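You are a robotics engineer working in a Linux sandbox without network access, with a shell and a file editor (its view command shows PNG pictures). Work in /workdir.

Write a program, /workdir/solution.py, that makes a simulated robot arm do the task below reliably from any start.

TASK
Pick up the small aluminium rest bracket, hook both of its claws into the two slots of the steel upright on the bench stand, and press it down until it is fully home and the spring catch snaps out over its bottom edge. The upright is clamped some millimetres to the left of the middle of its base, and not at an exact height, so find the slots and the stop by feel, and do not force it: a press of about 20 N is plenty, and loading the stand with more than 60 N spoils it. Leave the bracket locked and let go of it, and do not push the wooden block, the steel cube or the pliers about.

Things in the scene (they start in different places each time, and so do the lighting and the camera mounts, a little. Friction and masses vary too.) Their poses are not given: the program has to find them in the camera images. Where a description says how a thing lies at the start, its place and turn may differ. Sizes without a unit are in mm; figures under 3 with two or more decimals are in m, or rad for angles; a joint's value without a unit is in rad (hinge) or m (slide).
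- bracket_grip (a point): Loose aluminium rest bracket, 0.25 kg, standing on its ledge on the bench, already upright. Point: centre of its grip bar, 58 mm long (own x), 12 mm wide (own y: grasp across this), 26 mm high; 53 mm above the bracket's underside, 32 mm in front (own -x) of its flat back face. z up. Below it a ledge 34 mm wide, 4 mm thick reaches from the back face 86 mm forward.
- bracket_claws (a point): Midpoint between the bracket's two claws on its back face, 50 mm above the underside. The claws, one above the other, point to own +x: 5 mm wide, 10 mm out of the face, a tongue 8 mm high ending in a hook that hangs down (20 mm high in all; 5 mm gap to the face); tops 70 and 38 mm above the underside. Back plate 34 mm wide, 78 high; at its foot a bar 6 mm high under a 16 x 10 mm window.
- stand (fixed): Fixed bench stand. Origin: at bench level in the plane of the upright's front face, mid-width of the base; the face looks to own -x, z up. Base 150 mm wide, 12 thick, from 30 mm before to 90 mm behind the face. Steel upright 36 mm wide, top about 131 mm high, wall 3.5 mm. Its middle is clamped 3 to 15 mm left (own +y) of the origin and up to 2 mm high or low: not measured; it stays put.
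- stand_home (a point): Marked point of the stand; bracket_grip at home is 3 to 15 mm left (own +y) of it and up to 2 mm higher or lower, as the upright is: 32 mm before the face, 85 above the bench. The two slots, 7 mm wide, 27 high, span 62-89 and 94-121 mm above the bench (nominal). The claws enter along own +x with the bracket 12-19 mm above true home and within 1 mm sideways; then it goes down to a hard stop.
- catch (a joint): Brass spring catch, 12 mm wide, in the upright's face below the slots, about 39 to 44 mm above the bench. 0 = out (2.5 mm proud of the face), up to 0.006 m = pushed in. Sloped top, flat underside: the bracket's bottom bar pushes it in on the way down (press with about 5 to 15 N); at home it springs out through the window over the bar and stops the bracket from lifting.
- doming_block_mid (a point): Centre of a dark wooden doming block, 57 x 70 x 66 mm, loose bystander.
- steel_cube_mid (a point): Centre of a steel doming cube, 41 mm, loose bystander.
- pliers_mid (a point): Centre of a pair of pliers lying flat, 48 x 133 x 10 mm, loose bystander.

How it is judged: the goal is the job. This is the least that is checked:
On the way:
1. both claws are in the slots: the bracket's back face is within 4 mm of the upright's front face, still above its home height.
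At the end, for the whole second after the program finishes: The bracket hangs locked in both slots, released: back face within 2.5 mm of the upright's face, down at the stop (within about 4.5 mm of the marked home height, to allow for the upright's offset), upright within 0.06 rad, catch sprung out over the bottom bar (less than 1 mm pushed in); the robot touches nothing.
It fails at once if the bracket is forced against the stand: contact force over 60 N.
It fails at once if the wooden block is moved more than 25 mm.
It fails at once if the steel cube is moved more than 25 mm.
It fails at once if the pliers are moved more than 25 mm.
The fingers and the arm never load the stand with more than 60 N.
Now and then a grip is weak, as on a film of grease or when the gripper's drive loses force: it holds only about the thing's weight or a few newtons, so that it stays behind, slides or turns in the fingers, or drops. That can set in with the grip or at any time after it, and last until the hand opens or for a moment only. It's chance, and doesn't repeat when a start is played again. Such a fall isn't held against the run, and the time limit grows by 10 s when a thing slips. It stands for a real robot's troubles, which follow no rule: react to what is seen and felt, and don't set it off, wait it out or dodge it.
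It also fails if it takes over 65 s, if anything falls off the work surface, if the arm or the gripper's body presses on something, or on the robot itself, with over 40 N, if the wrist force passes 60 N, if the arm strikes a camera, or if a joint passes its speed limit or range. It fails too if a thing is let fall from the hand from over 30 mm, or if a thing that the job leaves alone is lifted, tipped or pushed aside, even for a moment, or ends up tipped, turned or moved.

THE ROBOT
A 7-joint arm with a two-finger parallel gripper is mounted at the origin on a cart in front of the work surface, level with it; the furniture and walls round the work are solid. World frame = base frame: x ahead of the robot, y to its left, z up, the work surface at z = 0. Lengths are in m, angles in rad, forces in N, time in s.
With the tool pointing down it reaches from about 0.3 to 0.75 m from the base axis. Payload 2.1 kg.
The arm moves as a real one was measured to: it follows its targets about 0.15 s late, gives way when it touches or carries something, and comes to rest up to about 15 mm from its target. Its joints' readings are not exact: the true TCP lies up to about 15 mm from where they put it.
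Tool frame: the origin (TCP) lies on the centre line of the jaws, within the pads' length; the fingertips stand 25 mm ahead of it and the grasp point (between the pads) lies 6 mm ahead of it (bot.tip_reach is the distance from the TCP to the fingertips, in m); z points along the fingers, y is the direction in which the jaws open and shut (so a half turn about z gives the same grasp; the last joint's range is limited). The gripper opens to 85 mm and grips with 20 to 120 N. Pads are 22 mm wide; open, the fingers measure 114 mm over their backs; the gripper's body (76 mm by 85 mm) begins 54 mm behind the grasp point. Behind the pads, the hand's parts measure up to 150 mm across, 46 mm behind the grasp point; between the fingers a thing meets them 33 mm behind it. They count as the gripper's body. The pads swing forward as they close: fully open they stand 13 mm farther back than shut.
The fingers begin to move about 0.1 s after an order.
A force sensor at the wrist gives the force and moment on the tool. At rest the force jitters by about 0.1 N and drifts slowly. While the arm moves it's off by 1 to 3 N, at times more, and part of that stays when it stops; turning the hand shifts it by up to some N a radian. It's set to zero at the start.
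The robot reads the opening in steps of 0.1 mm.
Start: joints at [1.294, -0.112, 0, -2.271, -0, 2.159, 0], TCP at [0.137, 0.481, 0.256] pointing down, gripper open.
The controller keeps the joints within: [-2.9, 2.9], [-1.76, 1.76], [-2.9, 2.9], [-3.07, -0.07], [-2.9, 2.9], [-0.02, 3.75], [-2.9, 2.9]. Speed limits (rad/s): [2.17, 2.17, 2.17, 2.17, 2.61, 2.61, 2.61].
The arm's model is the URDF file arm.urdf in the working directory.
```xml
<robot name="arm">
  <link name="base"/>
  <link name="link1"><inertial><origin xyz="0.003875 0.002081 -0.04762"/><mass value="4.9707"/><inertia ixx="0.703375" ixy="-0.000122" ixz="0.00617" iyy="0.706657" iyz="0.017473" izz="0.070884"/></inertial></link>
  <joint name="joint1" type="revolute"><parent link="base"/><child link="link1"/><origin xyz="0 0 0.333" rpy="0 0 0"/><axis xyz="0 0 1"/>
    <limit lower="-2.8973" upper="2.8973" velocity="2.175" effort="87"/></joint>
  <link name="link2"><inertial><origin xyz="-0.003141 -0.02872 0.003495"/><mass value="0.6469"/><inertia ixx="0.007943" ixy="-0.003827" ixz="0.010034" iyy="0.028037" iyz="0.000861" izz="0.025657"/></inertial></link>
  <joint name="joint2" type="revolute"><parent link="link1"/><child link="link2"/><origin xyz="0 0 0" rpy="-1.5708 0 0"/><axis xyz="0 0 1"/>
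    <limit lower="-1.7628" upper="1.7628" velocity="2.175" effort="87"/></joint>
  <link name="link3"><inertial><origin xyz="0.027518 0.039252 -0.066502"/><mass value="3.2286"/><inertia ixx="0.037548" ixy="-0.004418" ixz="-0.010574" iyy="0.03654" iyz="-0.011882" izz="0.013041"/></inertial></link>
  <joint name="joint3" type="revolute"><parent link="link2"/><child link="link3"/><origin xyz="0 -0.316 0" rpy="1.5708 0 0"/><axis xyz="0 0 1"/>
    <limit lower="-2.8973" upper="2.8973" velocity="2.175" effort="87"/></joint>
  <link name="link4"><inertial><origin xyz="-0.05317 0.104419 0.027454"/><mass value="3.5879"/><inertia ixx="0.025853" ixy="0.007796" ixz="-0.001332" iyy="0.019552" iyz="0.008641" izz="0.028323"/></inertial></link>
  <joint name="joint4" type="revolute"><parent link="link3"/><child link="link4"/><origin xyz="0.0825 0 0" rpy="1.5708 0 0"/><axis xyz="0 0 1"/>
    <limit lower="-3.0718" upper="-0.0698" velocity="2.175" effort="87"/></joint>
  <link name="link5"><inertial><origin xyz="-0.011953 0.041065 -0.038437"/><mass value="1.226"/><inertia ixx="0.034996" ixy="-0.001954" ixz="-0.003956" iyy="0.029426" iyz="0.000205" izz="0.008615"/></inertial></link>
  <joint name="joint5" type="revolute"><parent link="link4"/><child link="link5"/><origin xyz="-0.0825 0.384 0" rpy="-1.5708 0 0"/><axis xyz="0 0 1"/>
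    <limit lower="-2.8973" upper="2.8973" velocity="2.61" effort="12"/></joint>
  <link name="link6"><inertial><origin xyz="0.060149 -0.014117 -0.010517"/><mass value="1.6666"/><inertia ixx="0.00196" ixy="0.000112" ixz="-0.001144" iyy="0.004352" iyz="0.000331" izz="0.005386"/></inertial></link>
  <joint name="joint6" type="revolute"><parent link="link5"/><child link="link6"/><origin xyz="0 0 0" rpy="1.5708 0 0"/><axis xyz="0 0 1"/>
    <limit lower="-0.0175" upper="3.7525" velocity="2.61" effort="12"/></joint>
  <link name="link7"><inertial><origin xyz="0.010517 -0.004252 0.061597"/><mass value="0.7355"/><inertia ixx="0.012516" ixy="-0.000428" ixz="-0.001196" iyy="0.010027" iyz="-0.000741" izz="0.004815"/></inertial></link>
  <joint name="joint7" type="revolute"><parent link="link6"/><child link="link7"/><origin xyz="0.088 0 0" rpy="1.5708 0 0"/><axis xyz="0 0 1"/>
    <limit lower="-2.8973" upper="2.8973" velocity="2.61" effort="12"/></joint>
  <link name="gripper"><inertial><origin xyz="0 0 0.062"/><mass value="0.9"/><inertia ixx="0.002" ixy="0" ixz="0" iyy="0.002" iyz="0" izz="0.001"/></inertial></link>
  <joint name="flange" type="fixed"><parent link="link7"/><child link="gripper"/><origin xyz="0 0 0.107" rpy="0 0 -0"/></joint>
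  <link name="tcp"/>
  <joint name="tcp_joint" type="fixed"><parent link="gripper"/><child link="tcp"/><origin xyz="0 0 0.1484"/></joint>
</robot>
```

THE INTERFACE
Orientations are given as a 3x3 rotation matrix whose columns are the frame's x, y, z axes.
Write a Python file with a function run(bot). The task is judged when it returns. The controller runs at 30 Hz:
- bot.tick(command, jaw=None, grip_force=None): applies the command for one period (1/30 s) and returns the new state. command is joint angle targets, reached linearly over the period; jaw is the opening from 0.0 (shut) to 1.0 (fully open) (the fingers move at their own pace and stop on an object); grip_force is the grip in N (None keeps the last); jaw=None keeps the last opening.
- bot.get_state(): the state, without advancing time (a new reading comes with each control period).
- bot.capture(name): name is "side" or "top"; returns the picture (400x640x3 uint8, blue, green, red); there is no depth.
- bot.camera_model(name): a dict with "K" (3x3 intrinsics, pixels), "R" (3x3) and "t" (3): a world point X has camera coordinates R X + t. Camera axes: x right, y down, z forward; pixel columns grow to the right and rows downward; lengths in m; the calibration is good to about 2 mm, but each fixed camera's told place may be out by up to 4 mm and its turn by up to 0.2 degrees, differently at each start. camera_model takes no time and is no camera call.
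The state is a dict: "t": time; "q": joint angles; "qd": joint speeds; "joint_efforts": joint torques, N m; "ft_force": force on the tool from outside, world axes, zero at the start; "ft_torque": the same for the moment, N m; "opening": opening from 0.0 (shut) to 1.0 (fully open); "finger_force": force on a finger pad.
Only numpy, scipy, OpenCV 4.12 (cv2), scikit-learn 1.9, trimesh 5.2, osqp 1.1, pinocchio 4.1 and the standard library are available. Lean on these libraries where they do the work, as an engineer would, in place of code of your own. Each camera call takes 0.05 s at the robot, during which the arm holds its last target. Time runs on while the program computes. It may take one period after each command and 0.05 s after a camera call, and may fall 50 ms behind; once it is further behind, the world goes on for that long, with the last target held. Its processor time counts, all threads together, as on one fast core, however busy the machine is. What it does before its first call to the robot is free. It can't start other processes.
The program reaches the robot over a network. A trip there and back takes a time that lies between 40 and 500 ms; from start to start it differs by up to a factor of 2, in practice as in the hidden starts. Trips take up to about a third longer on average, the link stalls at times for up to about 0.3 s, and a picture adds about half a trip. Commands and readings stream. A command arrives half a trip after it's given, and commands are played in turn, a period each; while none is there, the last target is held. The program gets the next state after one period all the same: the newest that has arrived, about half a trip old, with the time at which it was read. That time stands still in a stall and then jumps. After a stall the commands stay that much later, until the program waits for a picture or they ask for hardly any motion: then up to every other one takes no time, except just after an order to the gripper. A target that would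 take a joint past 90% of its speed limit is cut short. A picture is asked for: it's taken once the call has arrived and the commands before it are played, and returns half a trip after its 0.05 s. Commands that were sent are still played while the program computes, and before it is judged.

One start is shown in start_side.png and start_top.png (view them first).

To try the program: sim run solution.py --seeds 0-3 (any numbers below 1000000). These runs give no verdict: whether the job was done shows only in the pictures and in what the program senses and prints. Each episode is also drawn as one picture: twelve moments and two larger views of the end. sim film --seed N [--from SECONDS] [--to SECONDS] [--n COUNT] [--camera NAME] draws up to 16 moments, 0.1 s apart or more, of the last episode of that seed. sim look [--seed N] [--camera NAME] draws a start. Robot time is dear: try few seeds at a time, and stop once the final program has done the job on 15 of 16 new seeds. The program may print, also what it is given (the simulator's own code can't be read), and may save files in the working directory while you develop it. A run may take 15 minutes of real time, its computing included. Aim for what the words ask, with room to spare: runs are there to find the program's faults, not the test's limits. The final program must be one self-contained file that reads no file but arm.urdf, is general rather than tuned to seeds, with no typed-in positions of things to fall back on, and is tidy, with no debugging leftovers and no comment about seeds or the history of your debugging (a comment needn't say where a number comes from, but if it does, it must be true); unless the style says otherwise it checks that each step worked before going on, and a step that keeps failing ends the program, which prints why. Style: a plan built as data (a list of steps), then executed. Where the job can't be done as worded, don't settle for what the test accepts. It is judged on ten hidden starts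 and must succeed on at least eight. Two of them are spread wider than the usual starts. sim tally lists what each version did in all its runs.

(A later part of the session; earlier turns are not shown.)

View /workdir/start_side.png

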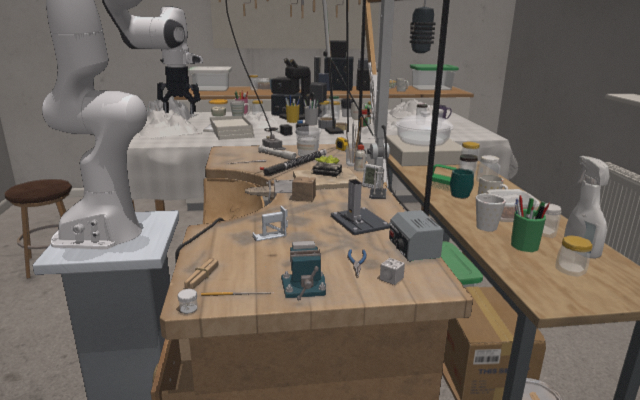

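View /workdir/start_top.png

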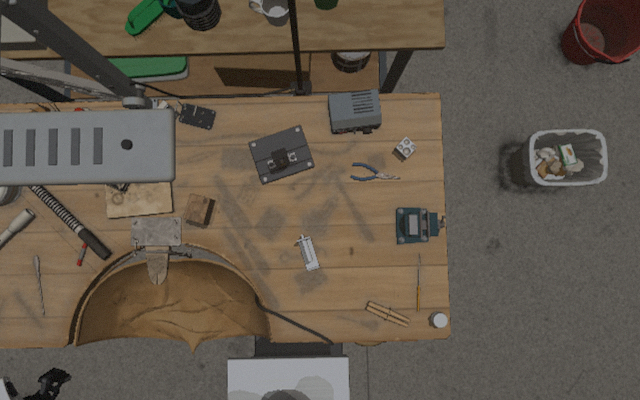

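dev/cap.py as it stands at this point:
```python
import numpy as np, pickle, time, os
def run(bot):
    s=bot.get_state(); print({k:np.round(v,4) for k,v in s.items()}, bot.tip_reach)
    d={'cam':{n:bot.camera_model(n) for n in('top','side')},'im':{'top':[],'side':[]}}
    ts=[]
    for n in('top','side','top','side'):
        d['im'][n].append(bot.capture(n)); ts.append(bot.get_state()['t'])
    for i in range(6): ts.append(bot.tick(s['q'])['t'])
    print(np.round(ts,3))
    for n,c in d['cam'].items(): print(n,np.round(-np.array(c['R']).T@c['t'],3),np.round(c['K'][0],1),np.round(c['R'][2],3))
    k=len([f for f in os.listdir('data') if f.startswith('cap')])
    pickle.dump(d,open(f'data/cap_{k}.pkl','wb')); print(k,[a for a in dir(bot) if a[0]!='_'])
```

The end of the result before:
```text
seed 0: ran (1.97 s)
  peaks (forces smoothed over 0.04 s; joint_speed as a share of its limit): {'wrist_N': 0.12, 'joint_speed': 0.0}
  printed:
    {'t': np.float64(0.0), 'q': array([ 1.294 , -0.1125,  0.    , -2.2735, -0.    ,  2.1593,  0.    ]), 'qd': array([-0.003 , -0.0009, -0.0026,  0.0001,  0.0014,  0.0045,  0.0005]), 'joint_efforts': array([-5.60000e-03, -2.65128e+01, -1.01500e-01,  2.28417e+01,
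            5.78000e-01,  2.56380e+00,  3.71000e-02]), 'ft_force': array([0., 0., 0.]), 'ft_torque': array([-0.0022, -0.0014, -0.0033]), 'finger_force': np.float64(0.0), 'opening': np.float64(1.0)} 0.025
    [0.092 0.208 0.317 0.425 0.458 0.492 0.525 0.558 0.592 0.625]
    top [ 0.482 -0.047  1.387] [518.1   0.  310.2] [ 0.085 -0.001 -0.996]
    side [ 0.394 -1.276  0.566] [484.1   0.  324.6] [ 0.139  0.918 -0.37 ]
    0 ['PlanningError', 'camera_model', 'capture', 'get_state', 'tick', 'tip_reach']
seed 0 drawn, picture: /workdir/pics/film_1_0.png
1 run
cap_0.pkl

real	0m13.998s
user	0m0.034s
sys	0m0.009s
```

```bash
cd /workdir; sed -i 's/^    s=bot.get_state().*/    s=bot.get_state()/' dev/cap.py; time sim run dev/cap.py --seeds 1-15 | grep -v -e peaks -e printed -e drawn; ls data
```

View /workdir/pics/film_1_0.png

```text
seed 1: ran (2.08 s)
    [0.117 0.25  0.383 0.525 0.558 0.592 0.625 0.658 0.692 0.725]
    top [ 0.484 -0.058  1.384] [518.1   0.  310.2] [ 0.06  -0.008 -0.998]
    side [ 0.412 -1.271  0.589] [484.1   0.  324.6] [ 0.126  0.907 -0.401]
    1 ['PlanningError', 'camera_model', 'capture', 'get_state', 'tick', 'tip_reach']
seed 2: ran (1.99 s)
    [0.1   0.217 0.325 0.442 0.483 0.517 0.55  0.575 0.617 0.65 ]
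    top [ 0.468 -0.065  1.411] [518.1   0.  310.2] [ 0.081  0.002 -0.997]
    side [ 0.416 -1.277  0.583] [484.1   0.  324.6] [ 0.131  0.92  -0.368]
    3 ['PlanningError', 'camera_model', 'capture', 'get_state', 'tick', 'tip_reach']
seed 3: ran (2.05 s)
    [0.108 0.233 0.367 0.492 0.525 0.558 0.592 0.625 0.658 0.692]
    top [ 0.484 -0.065  1.406] [518.1   0.  310.2] [ 0.068  0.004 -0.998]
    side [ 0.394 -1.28   0.58 ] [484.1   0.  324.6] [ 0.145  0.912 -0.384]
    2 ['PlanningError', 'camera_model', 'capture', 'get_state', 'tick', 'tip_reach']
seed 4: ran (1.97 s)
    [0.092 0.208 0.317 0.433 0.467 0.5   0.533 0.567 0.6   0.633]
    top [ 0.486 -0.06   1.382] [518.1   0.  310.2] [ 0.087 -0.009 -0.996]
    side [ 0.401 -1.269  0.589] [484.1   0.  324.6] [ 0.146  0.913 -0.382]
    4 ['PlanningError', 'camera_model', 'capture', 'get_state', 'tick', 'tip_reach']
seed 5: ran (2.09 s)
    [0.117 0.258 0.4   0.533 0.567 0.6   0.633 0.667 0.692 0.733]
    top [ 0.459 -0.059  1.411] [518.1   0.  310.2] [ 0.092 -0.004 -0.996]
    side [ 0.424 -1.281  0.573] [484.1   0.  324.6] [ 0.113  0.921 -0.372]
    5 ['PlanningError', 'camera_model', 'capture', 'get_state', 'tick', 'tip_reach']
seed 6: ran (2.05 s)
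    [0.1   0.233 0.367 0.492 0.525 0.558 0.592 0.625 0.658 0.692]
    top [ 0.468 -0.078  1.411] [518.1   0.  310.2] [ 0.078  0.006 -0.997]
    side [ 0.398 -1.283  0.588] [484.1   0.  324.6] [ 0.137  0.914 -0.383]
    6 ['PlanningError', 'camera_model', 'capture', 'get_state', 'tick', 'tip_reach']
seed 7: ran (2.12 s)
    [0.117 0.258 0.408 0.55  0.583 0.617 0.658 0.683 0.717 0.75 ]
    top [ 0.486 -0.048  1.381] [518.1   0.  310.2] [ 0.065 -0.027 -0.998]
    side [ 0.397 -1.296  0.559] [484.1   0.  324.6] [ 0.135  0.924 -0.359]
    7 ['PlanningError', 'camera_model', 'capture', 'get_state', 'tick', 'tip_reach']
seed 8: ran (1.97 s)
    [0.1   0.208 0.317 0.433 0.467 0.5   0.533 0.567 0.6   0.633]
    top [ 0.458 -0.052  1.401] [518.1   0.  310.2] [ 0.096 -0.014 -0.995]
    side [ 0.423 -1.267  0.581] [484.1   0.  324.6] [ 0.136  0.909 -0.394]
    8 ['PlanningError', 'camera_model', 'capture', 'get_state', 'tick', 'tip_reach']
seed 9: ran (2.07 s)
    [0.108 0.25  0.383 0.517 0.55  0.583 0.617 0.65  0.683 0.717]
    top [ 0.456 -0.065  1.407] [518.1   0.  310.2] [ 0.095  0.014 -0.995]
    side [ 0.414 -1.296  0.573] [484.1   0.  324.6] [ 0.132  0.92  -0.37 ]
    11 ['PlanningError', 'camera_model', 'capture', 'get_state', 'tick', 'tip_reach']
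seed 10: ran (2.02 s)
    [0.1   0.225 0.35  0.475 0.508 0.542 0.575 0.608 0.642 0.675]
    top [ 0.472 -0.062  1.414] [518.1   0.  310.2] [ 0.078 -0.015 -0.997]
    side [ 0.409 -1.257  0.564] [484.1   0.  324.6] [ 0.125  0.922 -0.367]
    9 ['PlanningError', 'camera_model', 'capture', 'get_state', 'tick', 'tip_reach']
seed 11: ran (1.97 s)
    [0.092 0.208 0.317 0.433 0.467 0.5   0.533 0.567 0.6   0.633]
    top [ 0.461 -0.061  1.382] [518.1   0.  310.2] [ 0.103  0.001 -0.995]
    side [ 0.399 -1.278  0.569] [484.1   0.  324.6] [ 0.134  0.924 -0.357]
    10 ['PlanningError', 'camera_model', 'capture', 'get_state', 'tick', 'tip_reach']
seed 12: ran (2.07 s)
    [0.108 0.242 0.375 0.508 0.542 0.575 0.608 0.642 0.675 0.708]
    top [ 0.465 -0.067  1.414] [518.1   0.  310.2] [ 0.087 -0.001 -0.996]
    side [ 0.418 -1.289  0.584] [484.1   0.  324.6] [ 0.13   0.92  -0.371]
    12 ['PlanningError', 'camera_model', 'capture', 'get_state', 'tick', 'tip_reach']
seed 13: ran (2.02 s)
    [0.1   0.225 0.35  0.475 0.508 0.542 0.575 0.608 0.642 0.675]
    top [ 0.483 -0.074  1.389] [518.1   0.  310.2] [ 0.064  0.014 -0.998]
    side [ 0.421 -1.294  0.568] [484.1   0.  324.6] [ 0.133  0.924 -0.358]
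    14 ['PlanningError', 'camera_model', 'capture', 'get_state', 'tick', 'tip_reach']
seed 14: ran (2.02 s)
    [0.1   0.217 0.342 0.467 0.5   0.533 0.567 0.6   0.633 0.667]
    top [ 0.459 -0.065  1.381] [518.1   0.  310.2] [ 0.103  0.005 -0.995]
    side [ 0.427 -1.262  0.57 ] [484.1   0.  324.6] [ 0.125  0.917 -0.38 ]
    13 ['PlanningError', 'camera_model', 'capture', 'get_state', 'tick', 'tip_reach']
seed 15: ran (1.97 s)
    [0.092 0.208 0.317 0.425 0.458 0.492 0.525 0.558 0.592 0.625]
    top [ 0.462 -0.075  1.38 ] [518.1   0.  310.2] [ 0.089  0.015 -0.996]
    side [ 0.427 -1.294  0.583] [484.1   0.  324.6] [ 0.126  0.921 -0.37 ]
    15 ['PlanningError', 'camera_model', 'capture', 'get_state', 'tick', 'tip_reach']
15 run
cap_0.pkl
cap_1.pkl
cap_10.pkl
cap_11.pkl
cap_12.pkl
cap_13.pkl
cap_14.pkl
cap_15.pkl
cap_2.pkl
cap_3.pkl
cap_4.pkl
cap_5.pkl
cap_6.pkl
cap_7.pkl
cap_8.pkl
cap_9.pkl

real	1m29.238s
user	0m0.043s
sys	0m0.005s
```

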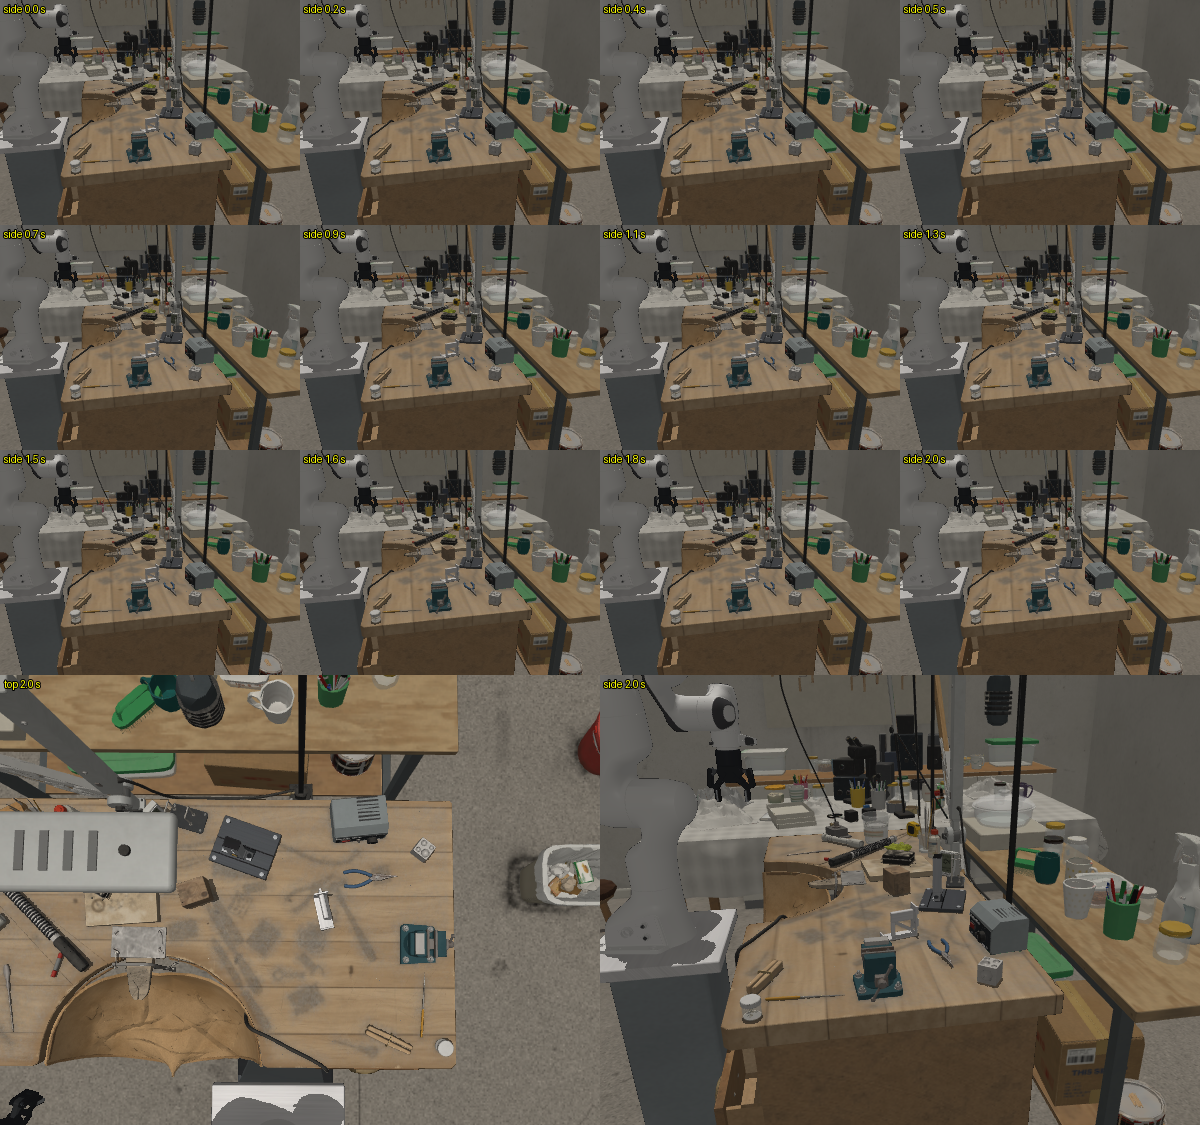

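```bash
cd /workdir; cat > dev/v0.py <<'E'
import pickle,cv2,numpy as np
def proj(c,X):
    p=(np.asarray(X)@np.array(c['R']).T+c['t'])@np.array(c['K']).T; return p[...,:2]/p[...,2:]
def back(c,uv,z):
    R=np.array(c['R']);o=-R.T@c['t'];d=R.T@np.linalg.solve(c['K'],[uv[0],uv[1],1]);return o+d*(z-o[2])/d[2]
rows=[];rows2=[]
for k in range(16):
    d=pickle.load(open(f'data/cap_{k}.pkl','rb'))
    im=np.mean(d['im']['top'],0).astype(np.float32);sd=np.mean(d['im']['side'],0).astype(np.float32)
    if k==0: print(np.std(d['im']['top'][0].astype(float)-d['im']['top'][1])/1.414,d['cam'])
    b=im[...,0].copy(); m=np.zeros_like(b);m[160:300,230:392]=1
    s=cv2.GaussianBlur(b,(0,0),5)*m; v,u=np.unravel_index(s.argmax(),s.shape)
    X=back(d['cam']['top'],(u,v),.04); us,vs=proj(d['cam']['side'],X).astype(int)
    g=im[...,2].copy(); m=np.zeros_like(b);m[110:230,215:330]=1
    s=(255-cv2.GaussianBlur(g,(0,0),14))*m; v2,u2=np.unravel_index(s.argmax(),s.shape)
    Y=back(d['cam']['top'],(u2,v2),.04); us2,vs2=proj(d['cam']['side'],Y).astype(int)
    print(k,X.round(3),Y.round(3))
    z=lambda a,u,v,r:cv2.resize(np.clip(a[v-r:v+r,u-r:u+r]*1.3,0,255).astype(np.uint8),(480,480),interpolation=cv2.INTER_NEAREST)
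    rows.append(np.vstack([z(im,u,v,30),z(sd,us,vs,30)]));rows2.append(np.vstack([z(im,u2,v2,40),z(sd,us2,vs2-8,40)]))
cv2.imwrite('pics/m.png',np.vstack([np.hstack(rows[:4]),np.hstack(rows[4:8])]))
cv2.imwrite('pics/m2.png',np.vstack([np.hstack(rows2[:4]),np.hstack(rows2[4:8])]))
E
python3 dev/v0.py
```

View /workdir/pics/m.png

View /workdir/pics/m2.png

```text
2.317263860531393 {'top': {'K': array([[518.10900294,   0.        , 310.17684395],
       [  0.        , 518.10900294, 193.97233893],
       [  0.        ,   0.        ,   1.        ]]), 'R': array([[ 0.00409777, -0.99998993,  0.00182862],
       [-0.99638921, -0.00423808, -0.0847973 ],
       [ 0.08480419, -0.00147454, -0.99639654]]), 't': array([-0.05130614,  0.59721842,  1.34148093])}, 'side': {'K': array([[484.14819602,   0.        , 324.56770303],
       [  0.        , 484.14819602, 201.74047879],
       [  0.        ,   0.        ,   1.        ]]), 'R': array([[ 0.98725894, -0.15785374, -0.02004945],
       [-0.07688559, -0.36291284, -0.92864572],
       [ 0.13931399,  0.9183553 , -0.37042563]]), 't': array([-0.57939495,  0.0925781 ,  1.32633077])}}
0 [ 0.552 -0.106  0.04 ] [0.722 0.089 0.04 ]
1 [ 0.572 -0.113  0.04 ] [0.673 0.146 0.04 ]
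2 [ 0.507 -0.109  0.04 ] [0.69 0.04 0.04]
3 [ 0.409 -0.127  0.04 ] [0.682 0.056 0.04 ]
4 [ 0.44  -0.056  0.04 ] [0.602 0.012 0.04 ]
5 [ 0.516 -0.113  0.04 ] [0.739 0.003 0.04 ]
6 [ 0.486 -0.109  0.04 ] [0.643 0.035 0.04 ]
7 [ 0.401 -0.002  0.04 ] [0.663 0.057 0.04 ]
8 [ 0.441 -0.231  0.04 ] [ 0.62  -0.045  0.04 ]
9 [ 0.389 -0.095  0.04 ] [0.649 0.012 0.04 ]
10 [ 0.519 -0.233  0.04 ] [ 0.545 -0.044  0.04 ]
11 [ 0.513 -0.073  0.04 ] [0.663 0.065 0.04 ]
12 [ 0.52  -0.205  0.04 ] [0.708 0.104 0.04 ]
13 [ 0.518 -0.18   0.04 ] [0.589 0.088 0.04 ]
14 [ 0.468 -0.094  0.04 ] [0.683 0.064 0.04 ]
15 [ 0.381 -0.127  0.04 ] [0.598 0.014 0.04 ]
```

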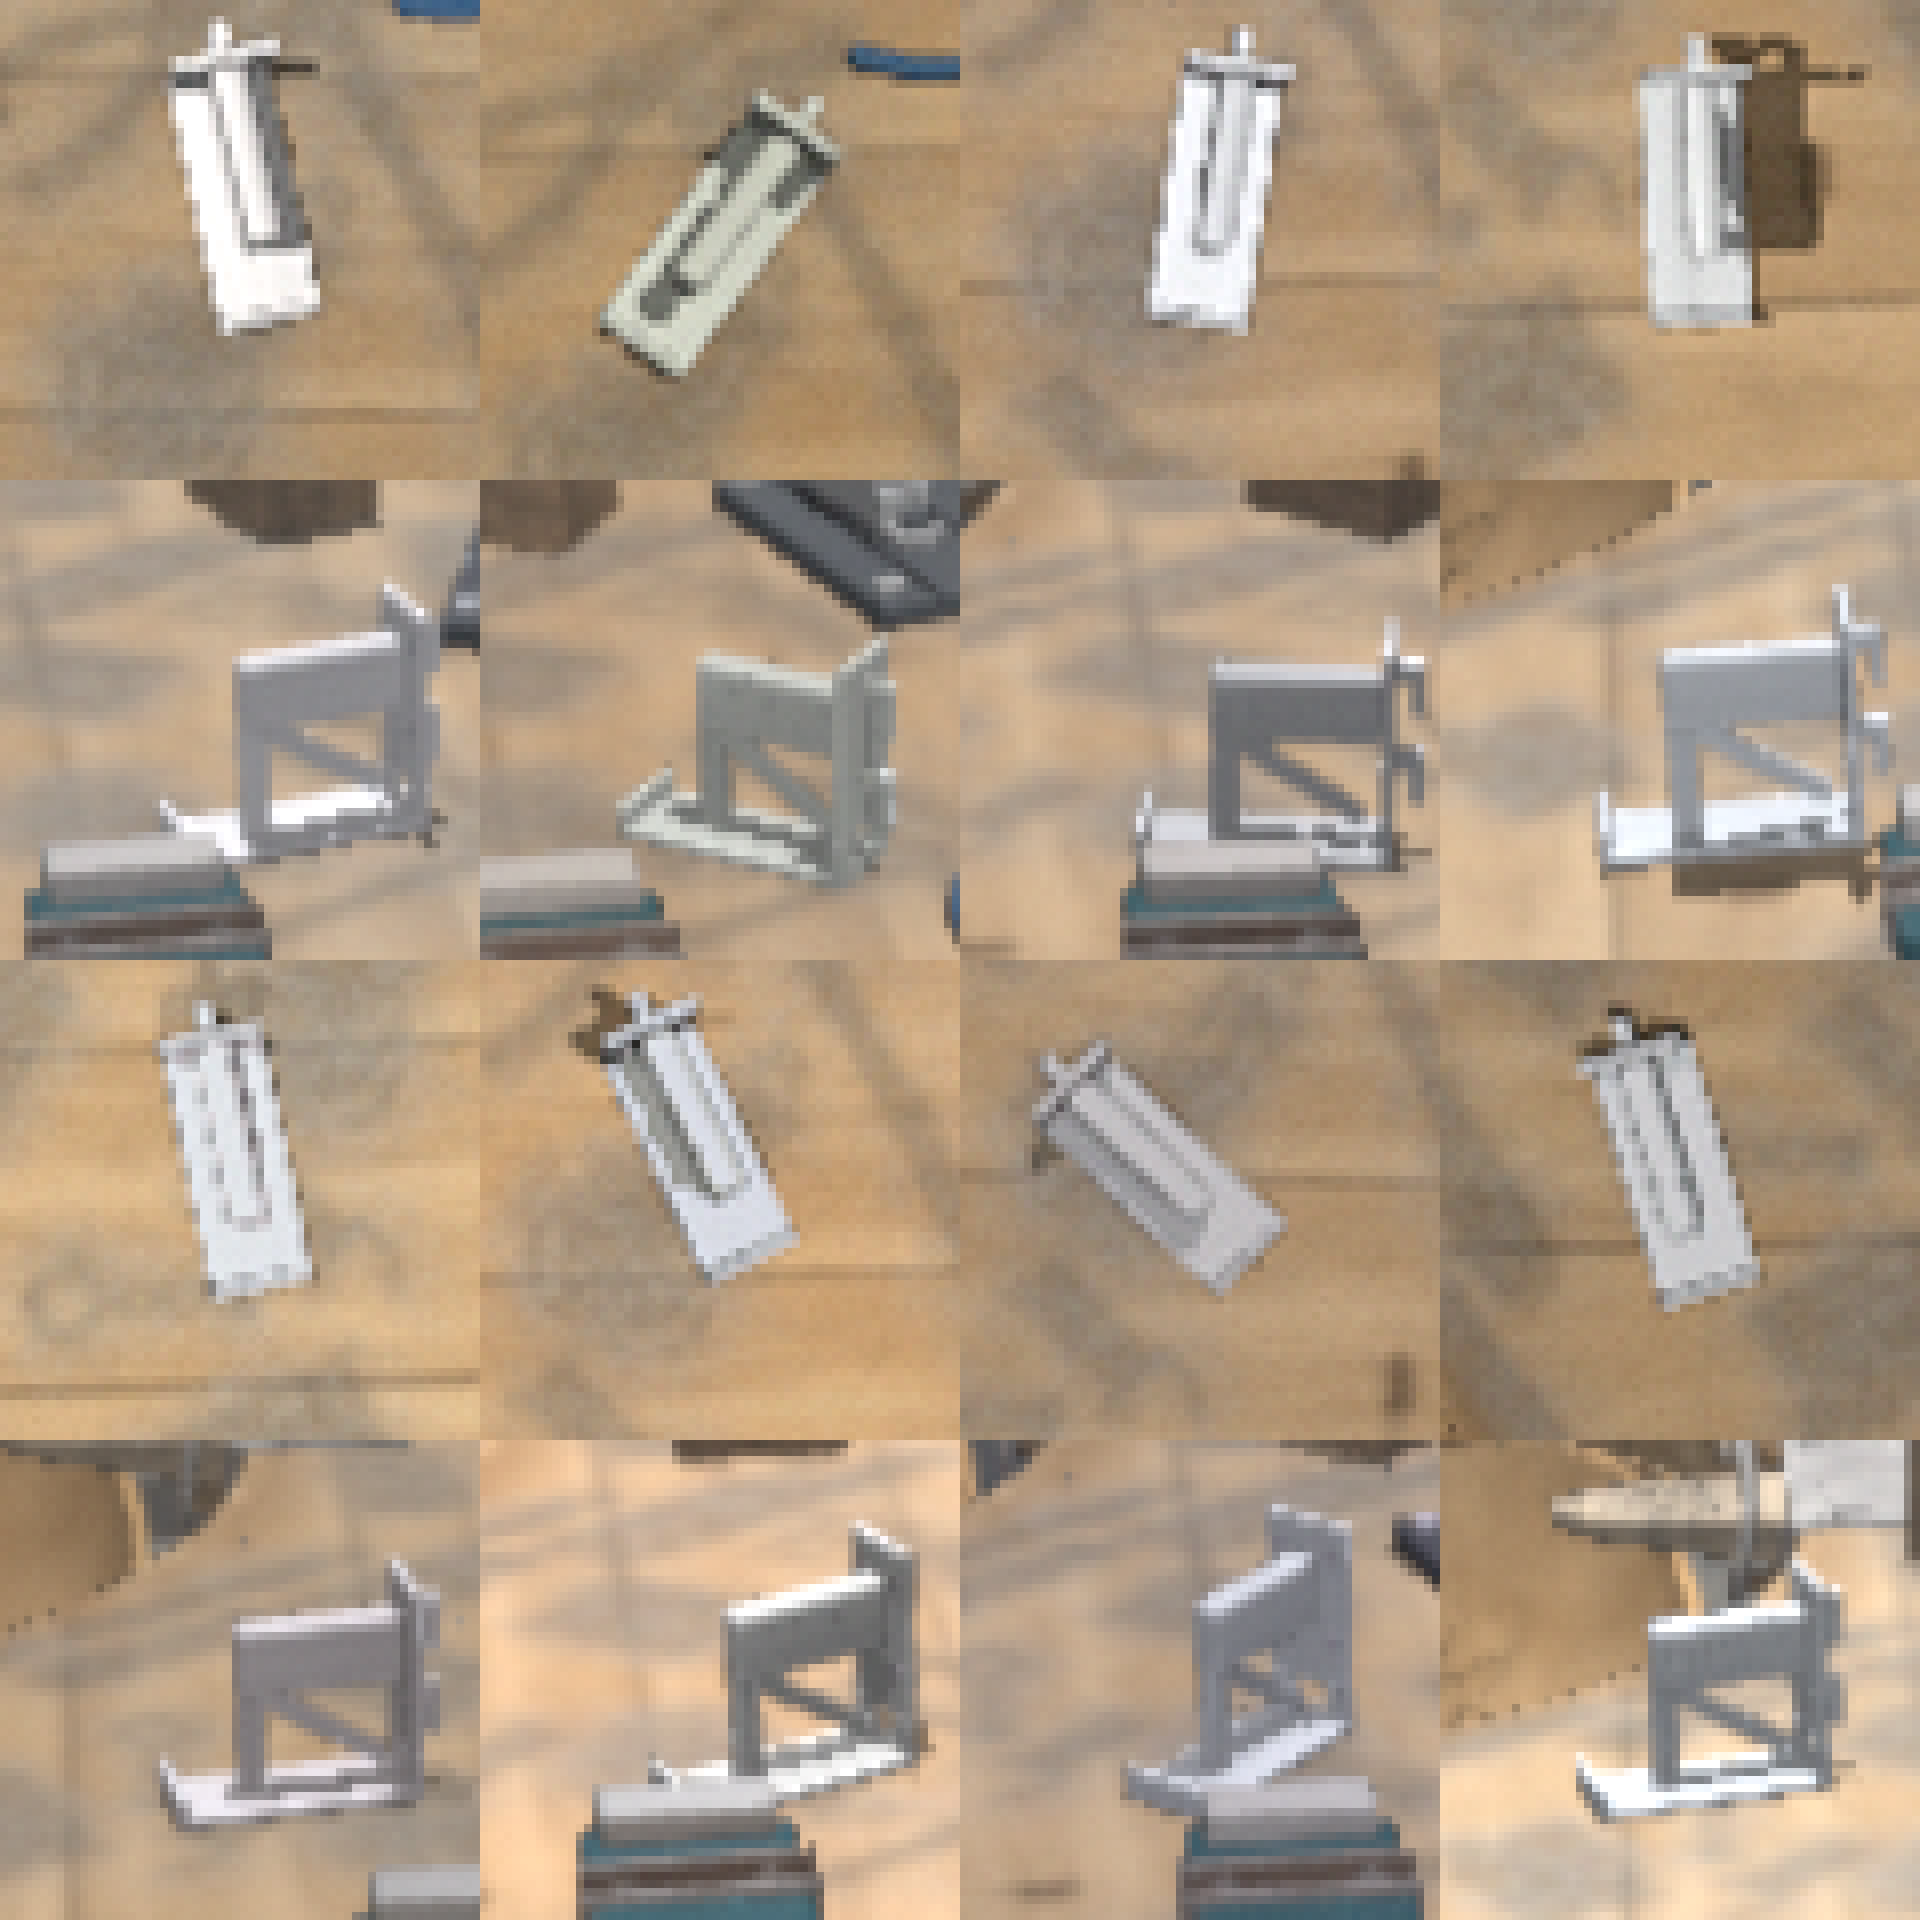

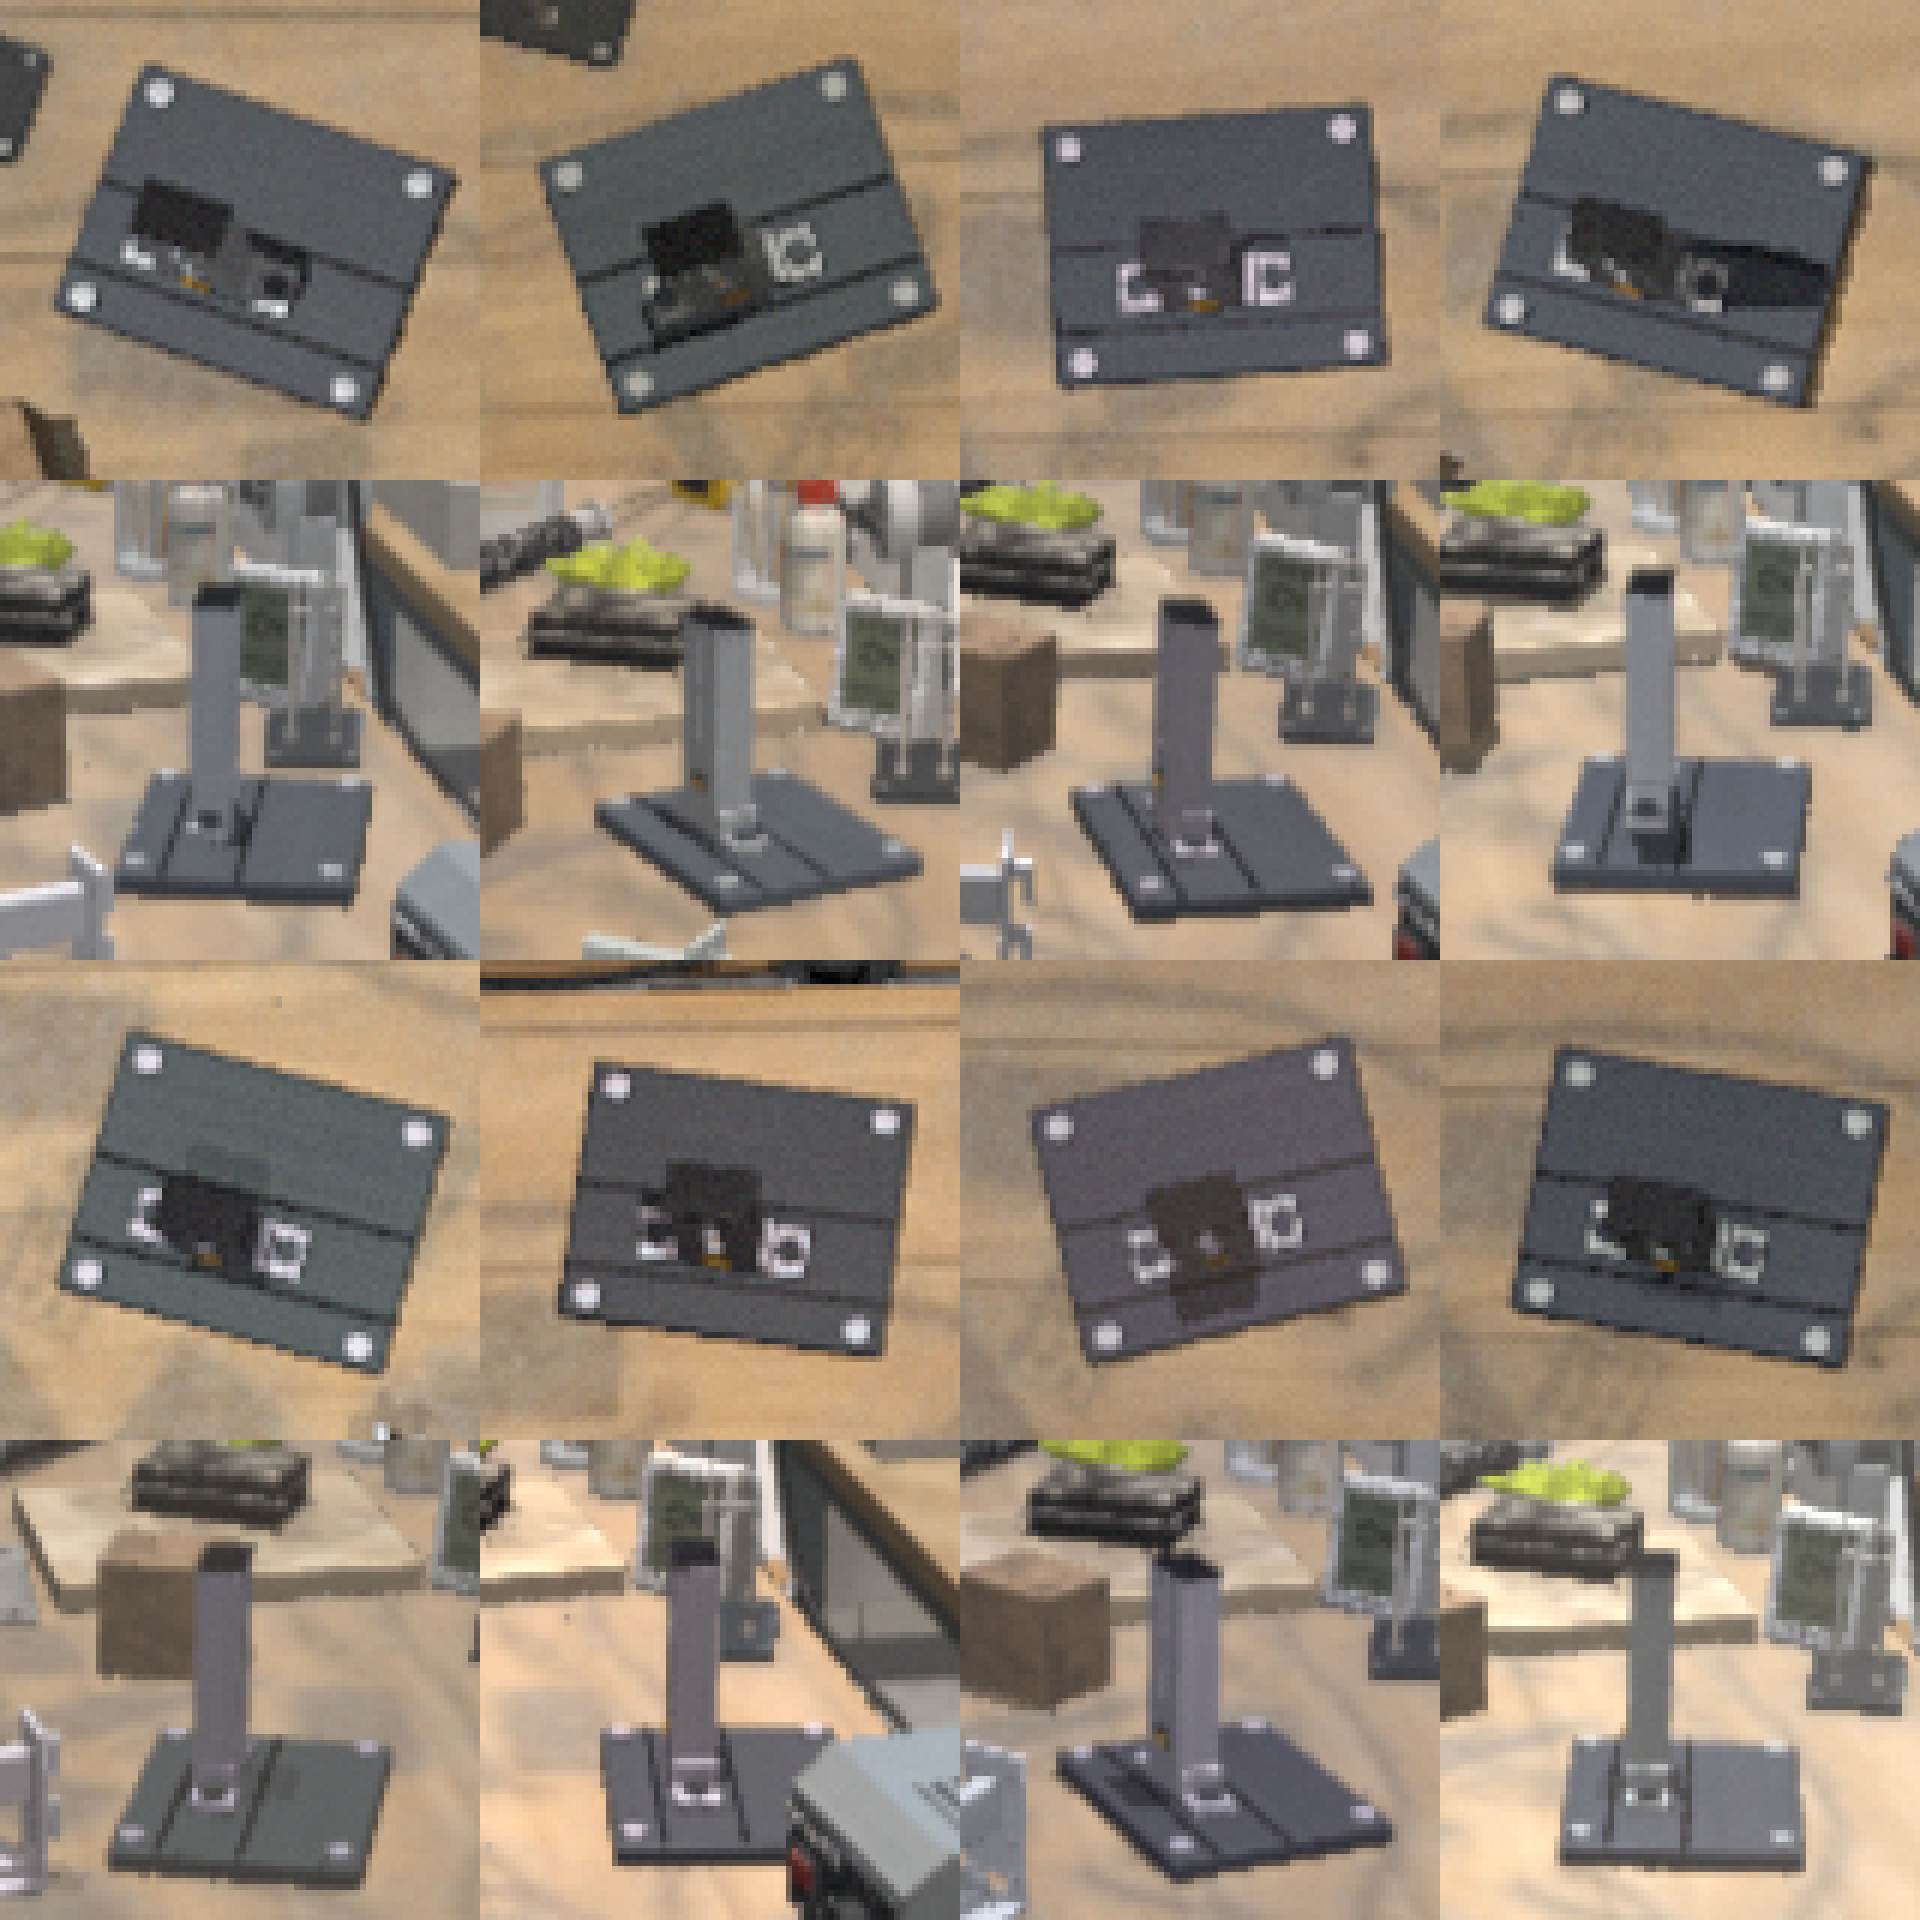

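```bash
cd /workdir; cat > dev/dyn.py <<'E'
import numpy as np, pickle, pinocchio as pin
from scipy.spatial.transform import Rotation as Ro
M=pin.buildModelFromUrdf('arm.urdf');D=M.createData();F=M.getFrameId('tcp')
def fk(q):
    pin.framesForwardKinematics(M,D,np.array(q));T=D.oMf[F];return T.translation.copy(),T.rotation.copy()
def ik(p,R,q):
    q=q.copy()
    for i in range(30):
        a,b=fk(q);e=np.r_[p-a,pin.log3(R@b.T)]
        if np.abs(e).max()<1e-6:break
        J=pin.computeFrameJacobian(M,D,q,F,pin.LOCAL_WORLD_ALIGNED)
        q+=J.T@np.linalg.solve(J@J.T+1e-5*np.eye(6),e)
    return q
def ori(yaw,tilt): return (Ro.from_euler('z',yaw)*Ro.from_euler('y',-tilt)).as_matrix()@np.diag([1,-1,-1.])
def run(bot):
    s=bot.get_state();q=np.array(s['q']);log=[];ims=[]
    S={'q':q,'s':s}
    print(fk(q))
    def tick(q,tag,**k):
        S['q']=q;S['s']=bot.tick(q,**k);log.append((tag,q.copy(),S['s']))
    def mv(p,R,T,tag,lin=False,fmax=99):
        p0,R0=fk(S['q']);w=pin.log3(R@R0.T);n=int(T*30)
        for i in range(1,n+1):
            u=i/n
            if not lin:u=u**3*(10-15*u+6*u*u)
            tick(ik(p0+u*(np.array(p)-p0),pin.exp3(u*w)@R0,S['q']),tag)
            if np.linalg.norm(S['s']['ft_force'])>fmax:break
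    def hold(T,tag,**k):
        for i in range(int(T*30)):tick(S['q'],tag,**k)
    def snap():ims.append((S['s'],bot.capture('top'),bot.capture('side')))
    snap()
    mv([.42,.1,.25],ori(0,0),2.5,'a');mv([.5,0,.14],ori(0,0),1.5,'a');hold(1,'h');snap()
    mv([.5,0,.14],ori(0,.6),1.5,'a');hold(1,'h');snap();hold(1,'c',jaw=0);snap()
    R=ori(0,.6)
    for d in ([0,.015,0],[0,-.015,0],[0,0,0],[.015,0,0],[0,0,0],[0,0,-.015],[0,0,0]):
        mv(np.array([.5,0,.14])+d,R,1.5,'slow',True);hold(.3,'h')
    mv([.5,0,.06],R,1.2,'a');hold(.5,'h')
    mv([.5,0,-.03],R,6,'press',True,22);hold(.7,'h');snap()
    mv([.5,0,.1],R,1.5,'a');hold(.5,'h',jaw=.5);hold(.5,'h');snap()
    pickle.dump((log,ims,{n:bot.camera_model(n) for n in('top','side')}),open('data/dyn.pkl','wb'))
E
time sim run dev/dyn.py --seeds 0-0; python3 -c "import matplotlib"
```

```text
seed 0: ran (31.32 s)
  peaks (forces smoothed over 0.04 s; joint_speed as a share of its limit): {'wrist_N': 24.32, 'joint_speed': 0.47}
  printed:
    (array([0.13636538, 0.48004331, 0.25555291]), array([[ 2.73286124e-01,  9.61932677e-01, -4.67288688e-04],
           [ 9.61931298e-01, -2.73286524e-01, -1.62893030e-03],
           [-1.69462499e-03, -4.33556591e-06, -9.99998564e-01]]))
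seed 0 drawn, picture: /workdir/pics/film_17_0.png
1 run

real	0m58.100s
user	0m0.028s
sys	0m0.016s
Traceback (most recent call last):
  File "<string>", line 1, in <module>
    import matplotlib
ModuleNotFoundError: No module named 'matplotlib'
```

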